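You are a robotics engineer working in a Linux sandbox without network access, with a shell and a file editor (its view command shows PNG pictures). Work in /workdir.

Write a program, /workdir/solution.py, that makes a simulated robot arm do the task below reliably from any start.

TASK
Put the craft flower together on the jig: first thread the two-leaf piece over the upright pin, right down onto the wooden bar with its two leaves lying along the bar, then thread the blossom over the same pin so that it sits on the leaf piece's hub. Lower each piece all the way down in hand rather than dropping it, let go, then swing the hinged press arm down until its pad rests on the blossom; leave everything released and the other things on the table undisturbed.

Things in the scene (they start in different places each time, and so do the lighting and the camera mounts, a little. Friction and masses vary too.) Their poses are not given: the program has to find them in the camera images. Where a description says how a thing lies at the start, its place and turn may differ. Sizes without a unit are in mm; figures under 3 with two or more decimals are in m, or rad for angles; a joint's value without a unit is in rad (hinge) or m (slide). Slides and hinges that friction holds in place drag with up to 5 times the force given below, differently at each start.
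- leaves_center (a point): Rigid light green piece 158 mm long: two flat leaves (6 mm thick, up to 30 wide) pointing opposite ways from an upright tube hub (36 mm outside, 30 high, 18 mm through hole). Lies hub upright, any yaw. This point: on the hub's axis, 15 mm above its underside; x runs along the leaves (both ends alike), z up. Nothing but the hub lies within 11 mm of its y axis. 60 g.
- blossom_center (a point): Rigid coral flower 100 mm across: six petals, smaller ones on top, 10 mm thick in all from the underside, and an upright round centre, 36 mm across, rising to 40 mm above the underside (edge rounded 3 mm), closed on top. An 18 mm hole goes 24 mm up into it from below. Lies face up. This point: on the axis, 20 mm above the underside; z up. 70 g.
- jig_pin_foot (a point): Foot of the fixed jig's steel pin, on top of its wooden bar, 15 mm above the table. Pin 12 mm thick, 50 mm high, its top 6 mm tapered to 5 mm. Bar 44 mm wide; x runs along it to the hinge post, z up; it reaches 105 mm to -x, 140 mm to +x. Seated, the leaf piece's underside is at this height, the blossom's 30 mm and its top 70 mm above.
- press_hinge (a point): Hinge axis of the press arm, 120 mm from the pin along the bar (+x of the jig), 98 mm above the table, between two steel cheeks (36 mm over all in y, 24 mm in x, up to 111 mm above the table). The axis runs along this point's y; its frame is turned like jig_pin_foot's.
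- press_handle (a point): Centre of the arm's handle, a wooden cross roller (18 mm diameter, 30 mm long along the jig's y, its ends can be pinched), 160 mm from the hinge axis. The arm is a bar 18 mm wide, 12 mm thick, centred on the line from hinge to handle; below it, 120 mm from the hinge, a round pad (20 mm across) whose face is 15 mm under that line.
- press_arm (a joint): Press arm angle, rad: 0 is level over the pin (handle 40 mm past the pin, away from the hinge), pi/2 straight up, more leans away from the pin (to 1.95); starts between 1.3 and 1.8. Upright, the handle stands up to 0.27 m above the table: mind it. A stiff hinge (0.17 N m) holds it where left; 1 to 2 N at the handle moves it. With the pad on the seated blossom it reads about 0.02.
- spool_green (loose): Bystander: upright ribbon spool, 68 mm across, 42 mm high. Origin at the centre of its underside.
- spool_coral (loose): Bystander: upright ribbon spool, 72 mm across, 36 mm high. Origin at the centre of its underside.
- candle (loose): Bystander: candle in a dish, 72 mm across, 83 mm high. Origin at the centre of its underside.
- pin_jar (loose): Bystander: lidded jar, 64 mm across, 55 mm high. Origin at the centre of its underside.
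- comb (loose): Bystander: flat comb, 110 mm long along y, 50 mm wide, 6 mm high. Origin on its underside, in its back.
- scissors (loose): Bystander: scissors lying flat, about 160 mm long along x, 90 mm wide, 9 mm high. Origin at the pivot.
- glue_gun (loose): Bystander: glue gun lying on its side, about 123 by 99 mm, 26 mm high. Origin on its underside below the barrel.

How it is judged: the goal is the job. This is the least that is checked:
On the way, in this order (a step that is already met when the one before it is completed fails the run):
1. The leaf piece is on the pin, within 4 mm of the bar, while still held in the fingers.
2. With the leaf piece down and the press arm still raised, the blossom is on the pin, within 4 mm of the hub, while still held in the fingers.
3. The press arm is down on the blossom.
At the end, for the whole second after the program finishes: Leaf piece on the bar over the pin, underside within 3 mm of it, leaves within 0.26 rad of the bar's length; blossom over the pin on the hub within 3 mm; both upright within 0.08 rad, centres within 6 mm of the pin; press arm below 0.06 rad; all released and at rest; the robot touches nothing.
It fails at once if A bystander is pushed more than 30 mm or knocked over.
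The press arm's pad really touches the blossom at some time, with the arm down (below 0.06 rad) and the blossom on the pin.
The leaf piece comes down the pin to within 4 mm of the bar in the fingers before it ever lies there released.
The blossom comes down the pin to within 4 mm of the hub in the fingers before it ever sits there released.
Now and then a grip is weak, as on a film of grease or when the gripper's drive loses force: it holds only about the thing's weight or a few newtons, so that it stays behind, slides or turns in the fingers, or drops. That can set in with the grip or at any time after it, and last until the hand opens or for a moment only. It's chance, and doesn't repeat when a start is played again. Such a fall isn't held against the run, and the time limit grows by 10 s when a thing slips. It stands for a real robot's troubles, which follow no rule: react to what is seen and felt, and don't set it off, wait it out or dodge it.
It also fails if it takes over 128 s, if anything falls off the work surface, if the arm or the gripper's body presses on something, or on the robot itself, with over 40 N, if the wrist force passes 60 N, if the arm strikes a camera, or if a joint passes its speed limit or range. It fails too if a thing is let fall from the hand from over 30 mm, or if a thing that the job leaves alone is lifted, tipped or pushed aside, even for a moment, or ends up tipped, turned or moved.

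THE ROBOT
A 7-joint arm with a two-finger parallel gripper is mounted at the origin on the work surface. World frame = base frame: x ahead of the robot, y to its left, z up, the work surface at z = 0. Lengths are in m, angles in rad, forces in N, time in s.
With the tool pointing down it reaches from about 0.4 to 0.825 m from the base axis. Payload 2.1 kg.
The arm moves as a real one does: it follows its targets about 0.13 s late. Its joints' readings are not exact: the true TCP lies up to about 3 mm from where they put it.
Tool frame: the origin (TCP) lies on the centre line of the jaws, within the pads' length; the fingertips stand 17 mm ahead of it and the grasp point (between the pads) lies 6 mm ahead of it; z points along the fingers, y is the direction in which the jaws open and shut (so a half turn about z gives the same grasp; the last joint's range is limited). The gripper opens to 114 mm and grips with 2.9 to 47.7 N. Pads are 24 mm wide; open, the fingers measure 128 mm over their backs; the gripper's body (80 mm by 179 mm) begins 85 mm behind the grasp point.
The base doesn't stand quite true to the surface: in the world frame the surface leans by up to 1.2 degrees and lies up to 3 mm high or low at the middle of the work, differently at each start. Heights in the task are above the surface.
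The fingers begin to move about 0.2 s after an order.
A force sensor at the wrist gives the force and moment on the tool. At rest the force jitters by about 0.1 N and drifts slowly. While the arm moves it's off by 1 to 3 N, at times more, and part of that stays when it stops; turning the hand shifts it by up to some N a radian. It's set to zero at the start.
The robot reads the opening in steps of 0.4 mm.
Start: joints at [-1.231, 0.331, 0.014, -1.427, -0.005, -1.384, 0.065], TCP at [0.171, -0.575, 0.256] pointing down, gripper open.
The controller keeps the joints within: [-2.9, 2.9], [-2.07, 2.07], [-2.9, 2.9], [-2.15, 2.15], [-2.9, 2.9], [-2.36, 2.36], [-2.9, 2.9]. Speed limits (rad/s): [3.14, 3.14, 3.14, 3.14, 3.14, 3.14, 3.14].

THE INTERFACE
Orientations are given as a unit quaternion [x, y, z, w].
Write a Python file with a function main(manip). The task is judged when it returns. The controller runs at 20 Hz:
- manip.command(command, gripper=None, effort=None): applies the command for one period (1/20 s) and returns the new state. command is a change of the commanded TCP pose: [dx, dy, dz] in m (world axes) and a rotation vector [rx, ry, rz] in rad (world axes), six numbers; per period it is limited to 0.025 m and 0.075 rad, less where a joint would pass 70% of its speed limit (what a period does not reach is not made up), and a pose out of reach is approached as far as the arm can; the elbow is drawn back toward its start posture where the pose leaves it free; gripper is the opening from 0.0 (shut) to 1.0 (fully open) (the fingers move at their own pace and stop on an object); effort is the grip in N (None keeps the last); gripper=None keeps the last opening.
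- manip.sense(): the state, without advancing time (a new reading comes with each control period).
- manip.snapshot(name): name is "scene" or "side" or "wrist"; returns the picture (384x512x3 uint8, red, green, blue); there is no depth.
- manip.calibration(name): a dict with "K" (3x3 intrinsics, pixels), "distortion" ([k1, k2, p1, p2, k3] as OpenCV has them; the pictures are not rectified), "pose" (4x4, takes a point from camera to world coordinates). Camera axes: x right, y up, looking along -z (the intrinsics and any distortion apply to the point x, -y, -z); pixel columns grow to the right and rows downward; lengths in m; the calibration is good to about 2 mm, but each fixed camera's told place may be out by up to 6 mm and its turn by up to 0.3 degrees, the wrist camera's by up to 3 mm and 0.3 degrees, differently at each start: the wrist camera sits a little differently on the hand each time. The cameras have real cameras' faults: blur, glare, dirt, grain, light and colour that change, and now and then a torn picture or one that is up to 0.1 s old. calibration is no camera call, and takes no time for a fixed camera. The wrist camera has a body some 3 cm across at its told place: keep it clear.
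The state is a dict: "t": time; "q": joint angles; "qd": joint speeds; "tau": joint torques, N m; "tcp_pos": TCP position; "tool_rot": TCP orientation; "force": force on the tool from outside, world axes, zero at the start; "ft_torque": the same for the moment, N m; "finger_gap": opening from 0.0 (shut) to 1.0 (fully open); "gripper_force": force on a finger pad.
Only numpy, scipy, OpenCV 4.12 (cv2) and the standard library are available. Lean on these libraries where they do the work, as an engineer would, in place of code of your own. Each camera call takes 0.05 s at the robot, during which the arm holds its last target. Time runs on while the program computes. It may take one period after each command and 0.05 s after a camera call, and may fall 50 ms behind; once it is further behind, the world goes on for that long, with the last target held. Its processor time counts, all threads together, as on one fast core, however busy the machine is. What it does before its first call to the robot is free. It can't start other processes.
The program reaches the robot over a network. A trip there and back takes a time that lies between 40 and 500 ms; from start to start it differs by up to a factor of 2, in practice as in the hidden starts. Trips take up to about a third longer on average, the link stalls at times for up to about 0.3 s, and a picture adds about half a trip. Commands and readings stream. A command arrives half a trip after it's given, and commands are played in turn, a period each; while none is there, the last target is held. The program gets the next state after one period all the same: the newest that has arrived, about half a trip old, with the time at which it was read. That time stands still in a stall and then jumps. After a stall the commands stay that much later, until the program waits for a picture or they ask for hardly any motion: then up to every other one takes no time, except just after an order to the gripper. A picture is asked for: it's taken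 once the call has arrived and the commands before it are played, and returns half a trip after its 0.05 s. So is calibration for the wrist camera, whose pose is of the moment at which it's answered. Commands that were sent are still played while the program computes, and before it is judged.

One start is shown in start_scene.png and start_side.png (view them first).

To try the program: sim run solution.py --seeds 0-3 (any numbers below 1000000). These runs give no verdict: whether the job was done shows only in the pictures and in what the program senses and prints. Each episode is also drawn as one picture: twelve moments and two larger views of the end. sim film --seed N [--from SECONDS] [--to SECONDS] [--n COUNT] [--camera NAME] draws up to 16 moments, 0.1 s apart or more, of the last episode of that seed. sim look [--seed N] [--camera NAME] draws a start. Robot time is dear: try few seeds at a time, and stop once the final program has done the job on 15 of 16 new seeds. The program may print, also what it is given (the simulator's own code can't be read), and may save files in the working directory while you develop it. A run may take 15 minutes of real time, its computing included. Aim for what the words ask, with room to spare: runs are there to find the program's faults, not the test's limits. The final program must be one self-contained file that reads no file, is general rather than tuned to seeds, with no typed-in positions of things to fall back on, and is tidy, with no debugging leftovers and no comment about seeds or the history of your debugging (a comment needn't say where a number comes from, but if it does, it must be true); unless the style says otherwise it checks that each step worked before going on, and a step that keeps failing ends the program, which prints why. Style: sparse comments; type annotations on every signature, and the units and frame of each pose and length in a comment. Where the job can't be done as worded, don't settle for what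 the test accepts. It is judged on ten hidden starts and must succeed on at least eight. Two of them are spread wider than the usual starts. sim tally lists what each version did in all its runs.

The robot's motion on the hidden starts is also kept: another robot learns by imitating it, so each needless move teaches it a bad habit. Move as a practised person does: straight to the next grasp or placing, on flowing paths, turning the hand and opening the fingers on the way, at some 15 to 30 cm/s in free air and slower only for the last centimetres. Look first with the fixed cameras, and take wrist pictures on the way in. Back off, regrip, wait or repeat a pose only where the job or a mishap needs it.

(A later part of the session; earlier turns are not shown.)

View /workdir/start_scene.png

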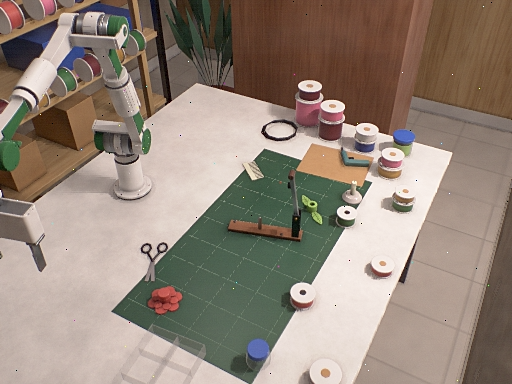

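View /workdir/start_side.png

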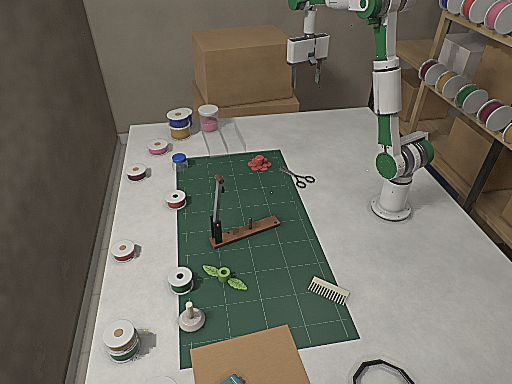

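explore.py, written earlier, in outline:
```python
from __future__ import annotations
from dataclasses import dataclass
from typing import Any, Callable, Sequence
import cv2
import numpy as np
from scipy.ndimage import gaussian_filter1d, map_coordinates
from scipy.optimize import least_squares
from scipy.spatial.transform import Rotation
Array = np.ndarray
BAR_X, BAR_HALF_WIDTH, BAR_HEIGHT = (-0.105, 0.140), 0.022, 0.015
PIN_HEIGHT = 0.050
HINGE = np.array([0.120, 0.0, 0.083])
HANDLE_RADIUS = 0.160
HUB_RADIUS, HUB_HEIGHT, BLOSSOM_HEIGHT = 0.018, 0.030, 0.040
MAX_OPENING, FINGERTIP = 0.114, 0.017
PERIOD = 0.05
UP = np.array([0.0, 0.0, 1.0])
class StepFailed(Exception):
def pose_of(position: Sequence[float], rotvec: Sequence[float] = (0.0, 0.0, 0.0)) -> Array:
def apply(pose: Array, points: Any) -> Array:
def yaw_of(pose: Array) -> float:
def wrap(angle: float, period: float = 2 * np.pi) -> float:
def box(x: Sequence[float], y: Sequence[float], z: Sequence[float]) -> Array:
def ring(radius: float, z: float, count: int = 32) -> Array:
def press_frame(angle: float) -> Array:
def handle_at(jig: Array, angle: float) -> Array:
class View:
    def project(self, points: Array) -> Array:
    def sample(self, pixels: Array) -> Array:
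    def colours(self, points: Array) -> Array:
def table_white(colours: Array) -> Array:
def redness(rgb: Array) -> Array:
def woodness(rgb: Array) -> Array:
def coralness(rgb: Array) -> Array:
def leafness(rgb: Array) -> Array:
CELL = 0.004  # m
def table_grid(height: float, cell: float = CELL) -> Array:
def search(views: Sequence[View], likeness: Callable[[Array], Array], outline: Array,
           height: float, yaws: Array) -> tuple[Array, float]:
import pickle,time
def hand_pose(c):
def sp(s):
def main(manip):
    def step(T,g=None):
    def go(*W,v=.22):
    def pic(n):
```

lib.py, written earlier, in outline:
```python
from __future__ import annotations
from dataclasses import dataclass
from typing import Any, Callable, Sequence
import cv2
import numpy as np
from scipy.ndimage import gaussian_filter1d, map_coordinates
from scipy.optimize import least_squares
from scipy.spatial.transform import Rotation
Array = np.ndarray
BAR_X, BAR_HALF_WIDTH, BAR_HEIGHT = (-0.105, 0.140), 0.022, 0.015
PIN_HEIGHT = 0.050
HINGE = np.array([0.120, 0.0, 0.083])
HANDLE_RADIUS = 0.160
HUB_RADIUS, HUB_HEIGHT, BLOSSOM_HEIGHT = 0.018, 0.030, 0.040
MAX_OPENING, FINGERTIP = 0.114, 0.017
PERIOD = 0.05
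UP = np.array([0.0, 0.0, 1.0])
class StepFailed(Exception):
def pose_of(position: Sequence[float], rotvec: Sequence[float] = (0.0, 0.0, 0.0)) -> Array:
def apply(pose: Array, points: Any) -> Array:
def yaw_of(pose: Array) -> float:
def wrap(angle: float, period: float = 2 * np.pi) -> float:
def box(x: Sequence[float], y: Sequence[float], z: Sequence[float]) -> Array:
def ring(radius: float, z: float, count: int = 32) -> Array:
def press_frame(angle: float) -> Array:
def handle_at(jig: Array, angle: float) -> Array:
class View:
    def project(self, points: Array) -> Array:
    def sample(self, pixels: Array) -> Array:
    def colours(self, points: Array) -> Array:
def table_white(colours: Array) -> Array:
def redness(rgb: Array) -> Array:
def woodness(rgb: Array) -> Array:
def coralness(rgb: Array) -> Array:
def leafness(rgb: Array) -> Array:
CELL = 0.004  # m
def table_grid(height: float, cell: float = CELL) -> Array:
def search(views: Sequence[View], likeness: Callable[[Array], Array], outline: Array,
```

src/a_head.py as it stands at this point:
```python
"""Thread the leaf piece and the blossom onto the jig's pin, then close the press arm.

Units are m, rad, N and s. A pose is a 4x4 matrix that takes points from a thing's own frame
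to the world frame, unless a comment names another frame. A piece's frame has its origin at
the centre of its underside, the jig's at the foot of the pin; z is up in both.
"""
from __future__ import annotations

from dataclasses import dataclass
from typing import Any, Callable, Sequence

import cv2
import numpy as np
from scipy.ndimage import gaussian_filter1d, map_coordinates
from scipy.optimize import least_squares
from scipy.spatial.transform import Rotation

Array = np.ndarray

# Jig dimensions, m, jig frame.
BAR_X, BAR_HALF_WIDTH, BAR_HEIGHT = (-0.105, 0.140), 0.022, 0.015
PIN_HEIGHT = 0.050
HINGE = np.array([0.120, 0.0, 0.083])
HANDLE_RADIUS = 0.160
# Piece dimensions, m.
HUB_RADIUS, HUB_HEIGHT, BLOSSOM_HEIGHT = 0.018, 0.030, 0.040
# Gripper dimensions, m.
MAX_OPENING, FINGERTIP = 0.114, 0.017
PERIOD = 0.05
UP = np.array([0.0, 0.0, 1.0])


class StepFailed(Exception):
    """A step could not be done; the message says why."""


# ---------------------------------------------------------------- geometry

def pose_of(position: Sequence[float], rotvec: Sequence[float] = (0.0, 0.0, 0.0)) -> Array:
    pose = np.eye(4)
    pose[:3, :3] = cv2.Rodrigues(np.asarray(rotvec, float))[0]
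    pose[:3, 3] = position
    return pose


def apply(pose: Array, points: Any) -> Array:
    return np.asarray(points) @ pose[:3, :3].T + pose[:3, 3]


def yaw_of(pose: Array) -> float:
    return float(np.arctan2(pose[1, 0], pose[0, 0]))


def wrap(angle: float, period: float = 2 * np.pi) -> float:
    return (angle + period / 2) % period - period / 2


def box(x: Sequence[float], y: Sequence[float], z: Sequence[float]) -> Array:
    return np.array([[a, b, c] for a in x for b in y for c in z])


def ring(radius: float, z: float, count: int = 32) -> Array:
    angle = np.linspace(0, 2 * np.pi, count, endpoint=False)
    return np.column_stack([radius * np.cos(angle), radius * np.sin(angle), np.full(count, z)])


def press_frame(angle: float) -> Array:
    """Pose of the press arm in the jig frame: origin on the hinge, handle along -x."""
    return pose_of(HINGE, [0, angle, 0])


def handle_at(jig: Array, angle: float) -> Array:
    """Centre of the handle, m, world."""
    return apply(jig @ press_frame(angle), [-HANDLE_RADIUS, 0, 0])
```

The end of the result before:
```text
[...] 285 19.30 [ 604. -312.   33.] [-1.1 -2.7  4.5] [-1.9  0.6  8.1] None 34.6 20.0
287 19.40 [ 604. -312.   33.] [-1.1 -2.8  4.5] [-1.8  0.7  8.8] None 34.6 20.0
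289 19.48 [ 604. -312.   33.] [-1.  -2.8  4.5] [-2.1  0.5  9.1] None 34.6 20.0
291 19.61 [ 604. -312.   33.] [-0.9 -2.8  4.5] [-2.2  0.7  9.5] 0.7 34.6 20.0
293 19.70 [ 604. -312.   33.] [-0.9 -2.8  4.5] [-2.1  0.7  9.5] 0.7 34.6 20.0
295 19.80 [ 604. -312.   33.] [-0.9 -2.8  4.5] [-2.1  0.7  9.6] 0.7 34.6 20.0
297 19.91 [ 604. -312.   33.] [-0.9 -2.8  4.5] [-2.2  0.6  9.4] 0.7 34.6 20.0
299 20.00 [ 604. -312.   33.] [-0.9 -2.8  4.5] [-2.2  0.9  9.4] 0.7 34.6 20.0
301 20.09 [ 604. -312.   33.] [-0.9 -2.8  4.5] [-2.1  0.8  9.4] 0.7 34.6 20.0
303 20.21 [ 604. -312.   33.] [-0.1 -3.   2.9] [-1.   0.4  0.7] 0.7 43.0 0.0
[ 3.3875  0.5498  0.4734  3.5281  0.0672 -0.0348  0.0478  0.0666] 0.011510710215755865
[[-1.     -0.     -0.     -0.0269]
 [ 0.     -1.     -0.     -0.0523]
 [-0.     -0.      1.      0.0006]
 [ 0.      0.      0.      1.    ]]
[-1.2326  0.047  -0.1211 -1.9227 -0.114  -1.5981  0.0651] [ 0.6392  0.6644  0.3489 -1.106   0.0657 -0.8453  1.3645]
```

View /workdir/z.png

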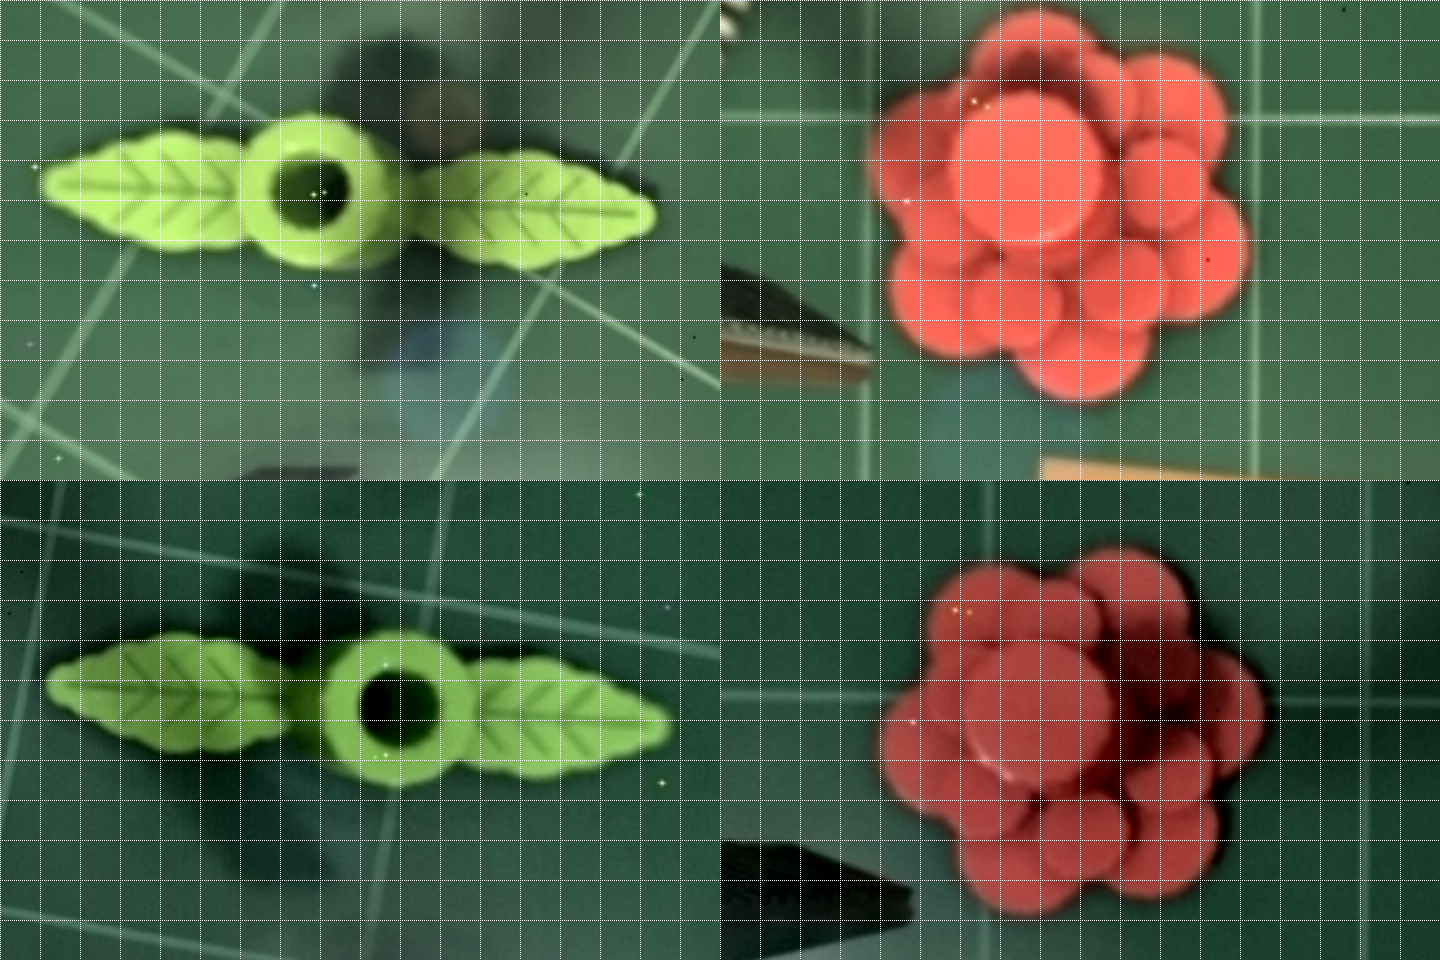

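```bash
cd /workdir; cat > t3.py <<'E'
from explore import *
import glob,itertools
np.set_printoptions(precision=4,suppress=True,linewidth=170)
Q=[];TT=[]
for f in sorted(glob.glob('data/e_*')):
    L=pickle.load(open(f,'rb'))['log'];Q+=[x[1]['q'] for x in L[::12]];TT+=[sp(x[1]) for x in L[::12]]
def fk(q,p,s):
    q=q*[1,1,s[0],-1,s[1],-1,s[2]]
    return pose_of([0,0,p[0]],[0,0,q[0]])@pose_of([p[4],p[3],0],[0,q[1],0])@pose_of([0,0,0],[0,0,q[2]])@pose_of([p[5],p[8],p[1]],[0,q[3],0])@pose_of([p[6],0,0],[0,0,q[4]])@pose_of([0,p[9],p[2]],[0,q[5],0])@pose_of([p[7],0,.35],[0,0,q[6]+np.pi])
for s in itertools.product([1,-1],repeat=3):
    e=max(abs(fk(q,np.zeros(10),s)[:3,:3]-T[:3,:3]).max() for q,T in zip(Q,TT))
    if e<.02:
        r=least_squares(lambda p:np.concatenate([fk(q,p,s)[:3,3]-T[:3,3] for q,T in zip(Q,TT)]+[p[3:]*1e-3]),[.23,.45,.45]+[0]*7);print(s,e,r.x,r.fun.std())
        for q4 in(-2.15,-.35):
          for q2 in (np.arange(-.2,.4,.05) if q4<-1 else np.arange(.7,1.4,.1)):
            P=fk(np.array([0,q2,0,q4,0,-(np.pi-q2+q4),0]),r.x,s)[:3,3];print(q4,'r %.3f z %.3f'%(np.hypot(*P[:2]),P[2]))
E
python3 t3.py
```

```text
(1, 1, 1) 1.0495077029659683e-15 [ 0.2401  0.4757  0.4517  0.0661 -0.0001 -0.0003  0.0003 -0.0001 -0.0672 -0.0357] 6.76827272296091e-05
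-2.15 r 0.327 z 0.189
-2.15 r 0.341 z 0.172
-2.15 r 0.355 z 0.155
-2.15 r 0.367 z 0.137
-2.15 r 0.379 z 0.118
-2.15 r 0.390 z 0.099
-2.15 r 0.400 z 0.079
-2.15 r 0.409 z 0.059
-2.15 r 0.417 z 0.039
-2.15 r 0.424 z 0.018
-2.15 r 0.430 z -0.003
-2.15 r 0.434 z -0.025
-2.15 r 0.438 z -0.047
-0.35 r 0.699 z 0.479
-0.35 r 0.754 z 0.406
-0.35 r 0.802 z 0.328
-0.35 r 0.842 z 0.246
-0.35 r 0.873 z 0.160
-0.35 r 0.896 z 0.072
-0.35 r 0.909 z -0.018
```

```bash
cd /workdir; for s in $(seq 12 59); do p=$(sim look --seed $s --camera wrist | awk '{print $2}'); mv $p looks/wrist_$s.png; done
cat > src/c_fit.py <<'E'
# ---------------------------------------------------------------- outline fitting

@dataclass
class Shape:
    solids: list[Array]  # corners of convex solids, m, the thing's own frame
    tint: Sequence[float]  # weights of red, green and blue that are high inside the outline


@dataclass
class Fit:
    pose: Array  # world, m
    support: float  # share of the visible outline that lies on an edge in the picture


def disc(x: float, y: float, radius: float, z0: float, z1: float) -> Array:
    return np.vstack([ring(radius, z0), ring(radius, z1)]) + [x, y, 0]


def silhouette(view: View, solids: Sequence[Array]) -> Array:
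    """Pixel mask of convex solids (m, world)."""
    mask = np.zeros(view.rgb.shape[:2], np.uint8)
    for solid in solids:
        corners = np.round(view.project(solid) * 16).astype(np.int32)
        cv2.fillConvexPoly(mask, cv2.convexHull(corners), 1, shift=4)
    return mask


def outline(view: View, pose: Array, solids: Sequence[Array], hidden: Array) -> tuple[Array, Array]:
    """Visible outline points (m, own frame) and their outward normals in the picture."""
    points, normals = [], []
    for solid in solids:
        pixels = view.project(apply(pose, solid))
        order = cv2.convexHull(pixels.astype(np.float32), returnPoints=False).ravel()
        order = np.append(order, order[0])
        sides = np.diff(pixels[order], axis=0)
        lengths = np.linalg.norm(sides, axis=1)
        run = np.append(0, np.cumsum(lengths))
        stations = np.arange(0.5, run[-1], 2.5)
        side = np.searchsorted(run, stations) - 1
        points.append(np.column_stack([np.interp(stations, run, axis) for axis in solid[order].T]))
        normals.append(sides[side, ::-1] * [1, -1] / lengths[side, None])
    points, normals = np.vstack(points), np.vstack(normals)
    covered = silhouette(view, [apply(pose, solid) for solid in solids]) | hidden
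    beside = view.project(apply(pose, points)) + 2 * normals
    free = map_coordinates(covered, beside.T[::-1], order=0, cval=1) == 0
    return points[free], normals[free]


def hidden_by(view: View, blockers: Sequence[Array]) -> Array:
    """Pixel mask of what solids (m, world) or the picture's border may hide."""
    return cv2.dilate(silhouette(view, blockers), np.ones((7, 7)), borderValue=1)


def tinted(view: View, shape: Shape) -> Array:
    return view.rgb @ np.float32(shape.tint)


def read(image: Array, pixels: Array) -> Array:
    return map_coordinates(image, [pixels[..., 1], pixels[..., 0]], order=1, mode="nearest")


def nudged(pose: Array, change: Array) -> Array:
    """The pose shifted (m) and turned about its origin (rad), both in world axes."""
    moved = pose_of(pose[:3, 3] + change[:3], change[3:6])
    moved[:3, :3] = moved[:3, :3] @ pose[:3, :3]
    return moved


def align(view: View, pose: Array, shapes: Sequence[Shape], hidden: Array,
          span: float, turns: Sequence[float]) -> Array:
    """The level shift (within span, m) and turn of a pose that give its outline most contrast."""
    steps = np.linspace(-span, span, 17)
    shifts = box(steps, steps, [0])
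    moves = view.project(pose[:3, 3] + shifts) - view.project(pose[:3, 3])
    scores = np.zeros((len(turns), len(shifts)))
    for shape in shapes:
        image = cv2.GaussianBlur(tinted(view, shape), (0, 0), 1.2)
        for score, turn in zip(scores, turns):
            turned = nudged(pose, np.array([0, 0, 0, 0, 0, turn]))
            points, normals = outline(view, turned, shape.solids, hidden)
            if len(points):
                pixels = view.project(apply(turned, points)) + moves[:, None]
                inner, outer = (cv2.remap(image, np.float32(pixels + reach * normals), None, cv2.INTER_LINEAR,
                                          borderMode=cv2.BORDER_REPLICATE) for reach in (-2, 2))
                score += np.tanh((inner - outer) / 0.15).sum(1) / np.sqrt(len(points))
    turn, shift = np.unravel_index(scores.argmax(), scores.shape)
    return nudged(pose, np.array([*shifts[shift], 0, 0, turns[turn]]))


def edges(view: View, pose: Array, shape: Shape, hidden: Array, reach: float) -> Array:
    """Rows of outline point (m, own frame), normal, nearby edge pixel and weight."""
    points, normals = outline(view, pose, shape.solids, hidden)
    if not len(points):
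        return np.empty((0, 8))
    pixels = view.project(apply(pose, points))
    steps = np.arange(-reach - 2, reach + 2.1, 0.25)
    profiles = read(tinted(view, shape), pixels[:, None] + steps[:, None] * normals[:, None])
    fall = -4 * gaussian_filter1d(profiles, 3, order=1, mode="nearest")[:, 8:-8]
    peak, strength = fall.argmax(1), fall.max(1)
    weight = np.clip(strength / max(np.median(strength), 0.015), 0, 1)
    weight[(peak == 0) | (peak == fall.shape[1] - 1)] = 0
    return np.column_stack([points, normals, pixels + steps[peak + 8, None] * normals, weight])


def refine(view: View, start: Array, shapes: Sequence[Shape], hidden: Array, spread: Sequence[float]) -> Fit:
    """Fit an outline to edges; spread is the doubt in the start's shift (m) and turn (rad), world axes."""
    scale = np.append(spread, 0.4)  # the last unknown is how far blur swells the outline, pixels
    unknowns = np.zeros(7)

    def misses(x: Array) -> Array:
        pixels = view.project(apply(nudged(start, x * scale), found[:, :3]))
        return ((found[:, 5:7] - pixels) * found[:, 3:5]).sum(1) - x[6] * scale[6]

    def residuals(x: Array) -> Array:
        return np.append(0.6 * found[:, 7] * np.arctan(misses(x) / 0.8), x)

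    for reach in (5, 3, 2.5):
        pose = nudged(start, unknowns * scale)
        found = np.vstack([edges(view, pose, shape, hidden, reach) for shape in shapes])
        unknowns = least_squares(residuals, unknowns, ftol=1e-3, max_nfev=12).x
    agree = (np.abs(misses(unknowns)) < 1.2) & (found[:, 7] > 0.3)
    return Fit(nudged(start, unknowns * scale), agree.sum() / max(len(agree), 30))


E
cat > src/d_models.py <<'E'
# ---------------------------------------------------------------- the things

def petals(distance: float, radius: float, z0: float, z1: float, phase: float) -> list[Array]:
    angles = phase + np.arange(6) * np.pi / 3
    return [disc(distance * np.cos(a), distance * np.sin(a), radius, z0, z1) for a in angles]


# Each leaf is a row of discs: distance from the hub's axis and radius, m.
LEAF_LOBES = [(0.026, 0.009), (0.035, 0.0137), (0.046, 0.015), (0.057, 0.012), (0.066, 0.0085), (0.0735, 0.0055)]
LEAVES_SHAPE = Shape([disc(0, 0, HUB_RADIUS, 0, HUB_HEIGHT)]
                     + [disc(end * x, 0, r, 0, 0.006) for x, r in LEAF_LOBES for end in (-1, 1)], (0, 1, -1))
BLOSSOM_SHAPE = Shape([disc(0, 0, HUB_RADIUS, 0, BLOSSOM_HEIGHT - 0.001), *petals(0.033, 0.017, 0, 0.006, 0),
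                       *petals(0.027, 0.012, 0.006, 0.010, np.pi / 6)], (0.7, -1.2, 0.5))
BAR = Shape([box(BAR_X, (-BAR_HALF_WIDTH, BAR_HALF_WIDTH), (-BAR_HEIGHT, 0))], (1, -1.2, 0))
E
cat src/[a-d]_*.py > lib.py
cat > t4.py <<'E'
from lib import *
from explore import sp
import pickle,glob
np.set_printoptions(precision=1,suppress=True,linewidth=170)
I=[]
for f in sorted(glob.glob('data/e_*')):
    d=pickle.load(open(f,'rb'));c=d['wrist_c'];HE=np.linalg.inv(sp(d['s0']))@c['pose']
    v=View(d['wrist'],c['K'],c['distortion'],HE)
    im=cv2.resize(np.uint8(255*(v.rgb[...,::-1]/v.rgb[100:300].mean()/1.3).clip(0,1)**.6),None,fx=5,fy=5,interpolation=2)
    for s in(-1,1):
        for p in v.project(box((-.012,.012),(s*.057,s*.064),(.017,0,-.02))):cv2.circle(im,np.int32(p*5+2),2,(0,0,255),-1)
    I.append(np.hstack([im[1080:1680,600:950],im[1080:1680,1850:2250]]))
    n,im,s,_=d['pics'][4];v=View(cv2.medianBlur(im,3)/np.float32(255),c['K'],c['distortion'],sp(s)@HE)
    j=d['j'].copy();j[2,3]=.015;h=hidden_by(v,[]);j=align(v,j,[BAR],h,.016,[-.06,-.03,0,.03,.06]);r=refine(v,j,[BAR],h,[.005,.005,.002,.01,.01,.05]);print(r.pose[:3,3]*1e3,r.support)
    X,Y=np.meshgrid(np.arange(-120,160,.373),np.arange(50,-50,-.373));im=np.uint8(v.colours(apply(r.pose,np.dstack([X,Y,X*0])/1e3))[...,::-1]**.6*255)[:,:750].copy()
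    for x in range(-120,160,10):
        for y in range(-40,50,10):cv2.circle(im,(round((x+120)/.373),round((50-y)/.373)),1+(x%50==0),(255,255,255),-1)
    I[-1]=np.vstack([I[-1],im])
cv2.imwrite('z.png',np.hstack(I))
E
python3 t4.py
```

View /workdir/z.png

```text
[576.9 -25.3  13.2] 0.5655172413793104
[578.7  60.7  14.3] 0.3554006968641115
```

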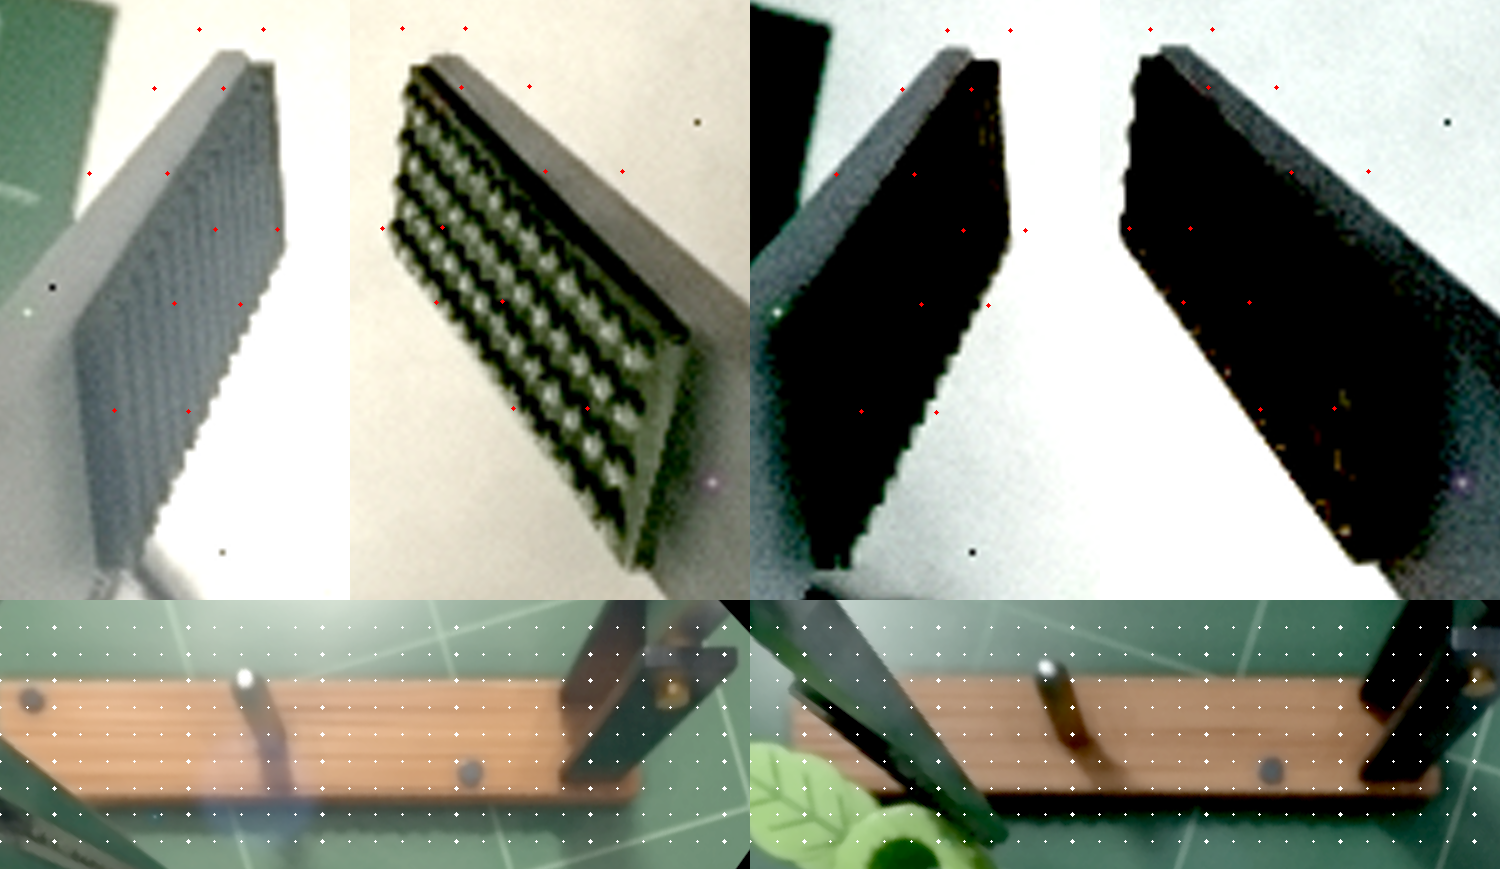

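```bash
cd /workdir; python3 - <<'E'
p='src/c_fit.py';s=open(p).read()
s=s.replace('''    tint: Sequence[float]  # weights of red, green and blue that are high inside the outline
''','''    tint: Callable[[Array], Array]  # a measure of colour that is higher inside the outline than outside
    backdrop: Array | None = None  # if given, the outline counts only in front of this solid
''')
s=s.replace('''def tinted(view: View, shape: Shape) -> Array:
    return view.rgb @ np.float32(shape.tint)
''','''def mix(red: float, green: float, blue: float) -> Callable[[Array], Array]:
    return partial(cv2.transform, m=np.float32([[red, green, blue]]))
''').replace('tinted(view, shape)','shape.tint(view.rgb)')
s=s.replace('def outline(view: View, pose: Array, solids: Sequence[Array], hidden','def outline(view: View, pose: Array, shape: Shape, hidden').replace('''    points, normals = [], []
    for solid in solids:''','''    points, normals = [], []
    for solid in shape.solids:''').replace('''for solid in solids]) | hidden
''','''for solid in shape.solids]) | hidden
    if shape.backdrop is not None:
        covered |= 1 - silhouette(view, [apply(pose, shape.backdrop)])
''').replace('shape.solids, hidden)','shape, hidden)')
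open(p,'w').write(s)
p='src/a_head.py';s=open(p).read();s=s.replace('from typing','from functools import partial\nfrom typing');open(p,'w').write(s)
p='src/d_models.py';s=open(p).read()
s=s.replace('], (0, 1, -1))','], mix(0, 1, -1))').replace('], (0.7, -1.2, 0.5))','], mix(0.7, -1.2, 0.5))')
s=s[:s.index('BAR = ')]+'''
BAR_TOP = box(BAR_X, (-BAR_HALF_WIDTH, BAR_HALF_WIDTH), [0])
PIN = np.vstack([disc(0, 0, 0.006, 0, PIN_HEIGHT - 0.006), ring(0.0025, PIN_HEIGHT)])
POST = box((0.108, 0.132), (-0.018, 0.018), (0, 0.096))
CHEEKS = [box((0.108, 0.132), (side * 0.011, side * 0.018), (0, 0.096)) for side in (-1, 1)]
SCREWS = [disc(0.075, -0.014, 0.005, 0, 0.001), disc(-0.090, 0.014, 0.005, 0, 0.001)]
BAR_SHAPE = Shape([np.vstack([BAR_TOP, BAR_TOP - BAR_HEIGHT * UP])], redness)
JIG_SHAPES = [BAR_SHAPE, Shape([BAR_TOP], mix(1, -0.9, 0)),
              Shape([PIN, *CHEEKS, *SCREWS], mix(-1, 0.5, 0), BAR_TOP),
              Shape([ring(0.0025, PIN_HEIGHT)], mix(0.3, 0.3, 0.3))]
'''
open(p,'w').write(s)
E
cat src/[a-d]_*.py > lib.py
cat > t5.py <<'E'
from lib import *
from explore import sp
import pickle,glob,time
np.set_printoptions(precision=2,suppress=True,linewidth=170)
DS=[pickle.load(open(f,'rb')) for f in sorted(glob.glob('data/e_*'))]
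c=DS[0]['wrist_c'];HE=np.linalg.inv(sp(DS[1]['s0']))@DS[1]['wrist_c']['pose']
def view(im,T):
    f=cv2.medianBlur(im,3).astype(np.float32);return View(f/(3*f.mean()),c['K'],c['distortion'],T@HE)
def tune(items,mk,p,spread,zero_mean=False):
    p=np.array(p,float);p0=p.copy()
    for it in range(7):
        rows=[];P=[]
        for v,T0,h in items:
            r=refine(v,T0,[mk(p)],h,spread);P.append(np.r_[r.pose[:3,3]*1e3,r.support]);rows.append((v,r.pose,edges(v,r.pose,mk(p),h,3)))
        P=np.array(P);m=P[:,:3].mean(0)/1e3*zero_mean
        def res(q):
            o=[];sh=mk(q[:-1])
            for v,T,e in rows[:14]:
                H=[cv2.convexHull(v.project(apply(T,s)-m).astype(np.float32)) for s in sh.solids]
                o+=[w*(max(cv2.pointPolygonTest(k,(x,y),True) for k in H)+q[-1]*(not zero_mean)) for x,y,w in e[:,5:]]
            return np.r_[o,(q[:-1]-p0)*.3,q[-1]]
        from scipy.optimize import approx_fprime
        r=least_squares(res,np.r_[p,0],jac=lambda q:approx_fprime(q,res,.02),loss='soft_l1',f_scale=.5,max_nfev=6);p=r.x[:-1]
    print(r.x,'rms',np.median(abs(r.fun)));return P
def fing(p):
    a,a2,b,cc,d,e,f,z,z2=p/1e3
    return Shape([s*[1,k,1] for k in(-1,1) for s in(box((-a2,a),(b,cc),(-.03,z)),np.vstack([box((0,d),(cc,e),[z2]),box((0,d),(cc,f),[-.03])]))],mix(-.3,-.3,-.3))
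p=np.array([10,11,57,60,11,63,63,16,16.]);items=[];h=np.zeros((384,512),np.uint8);h[285:]=1;h[:,:148]=1
for s in range(60):
    v=view(cv2.imread(f'looks/wrist_{s}.png')[...,::-1].copy(),np.eye(4));items.append((v,align(v,np.eye(4),[fing(p)],h,.005,[0]),h))
P=tune(items,fing,p,[.004]*3+[1e-4,1e-4,.003],True);print(P.mean(0),P.std(0),P.min(0),P.max(0))
def hand(v,s):
    g=s['finger_gap']*.057;return hidden_by(v,[apply(sp(s),box((-.014,.014),(k*g,k*(g+.012)),(-.08,.018))) for k in(-1,1)])
def leaf(p):
    L=list(p[:10].reshape(5,2)/1e3)+[(.079-p[10]/1e3,p[10]/1e3)]
    return Shape([disc(0,0,.018,0,.03)]+[disc(e*x,0,r,0,.006) for x,r in L for e in(-1,1)],mix(0,1,-1))
def blo(p):
    p=p/1e3;return Shape([disc(0,0,.018,0,.039),*petals(.05-p[0],p[0],0,p[1],0),*petals(p[2],p[3],.005,.01,np.pi/6)],BLOSSOM_SHAPE.tint)
for key,ks,mk,p,tr in(('l',(0,1,2),leaf,[26,9,35,13.7,46,15,57,12,66,8.5,5.5],np.linspace(-.15,.15,7)),('b',(6,7),blo,[17,6,27,12],np.linspace(-.5,.5,10))):
    items=[]
    for d in DS:
        for k in ks:
            _,im,s,_=d['pics'][k];v=view(im,sp(s));h=hand(v,s);items.append((v,align(v,d[key],[mk(np.array(p,float))],h,.02,tr),h))
    print(tune(items,mk,p,[.006]*3+[.012,.012,.1]))
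E
OPENBLAS_NUM_THREADS=1 python3 t5.py
```

```text
[12.91  8.11 54.82 60.51 10.93 63.37 65.83  9.74 18.48  0.  ] rms 0.18832412946309113
[-0.    0.02 -0.    0.9 ] [1.38 1.07 1.32 0.04] [-2.43 -2.48 -2.29  0.79] [2.62 2.43 2.34 0.94]
[25.96 11.52 35.6  15.08 46.46 16.01 57.12 13.07 66.42  9.3   7.02 -0.72] rms 0.4009056165252465
[[ 479.59 -190.45   -8.84    0.88]
 [ 477.59 -190.58   -7.7     0.9 ]
 [ 476.98 -190.6   -10.18    0.85]
 [ 610.91 -312.06   -5.82    0.87]
 [ 608.15 -311.3    -4.59    0.83]
 [ 607.89 -311.08   -7.14    0.84]]
[17.85  5.09 27.01 12.17 -0.08] rms 0.3092351762361991
[[482.03 322.35  -2.95   0.98]
 [481.76 327.18   1.75   0.96]
 [555.65 213.48  -9.01   0.96]
 [557.41 211.62  -1.87   0.96]]
```

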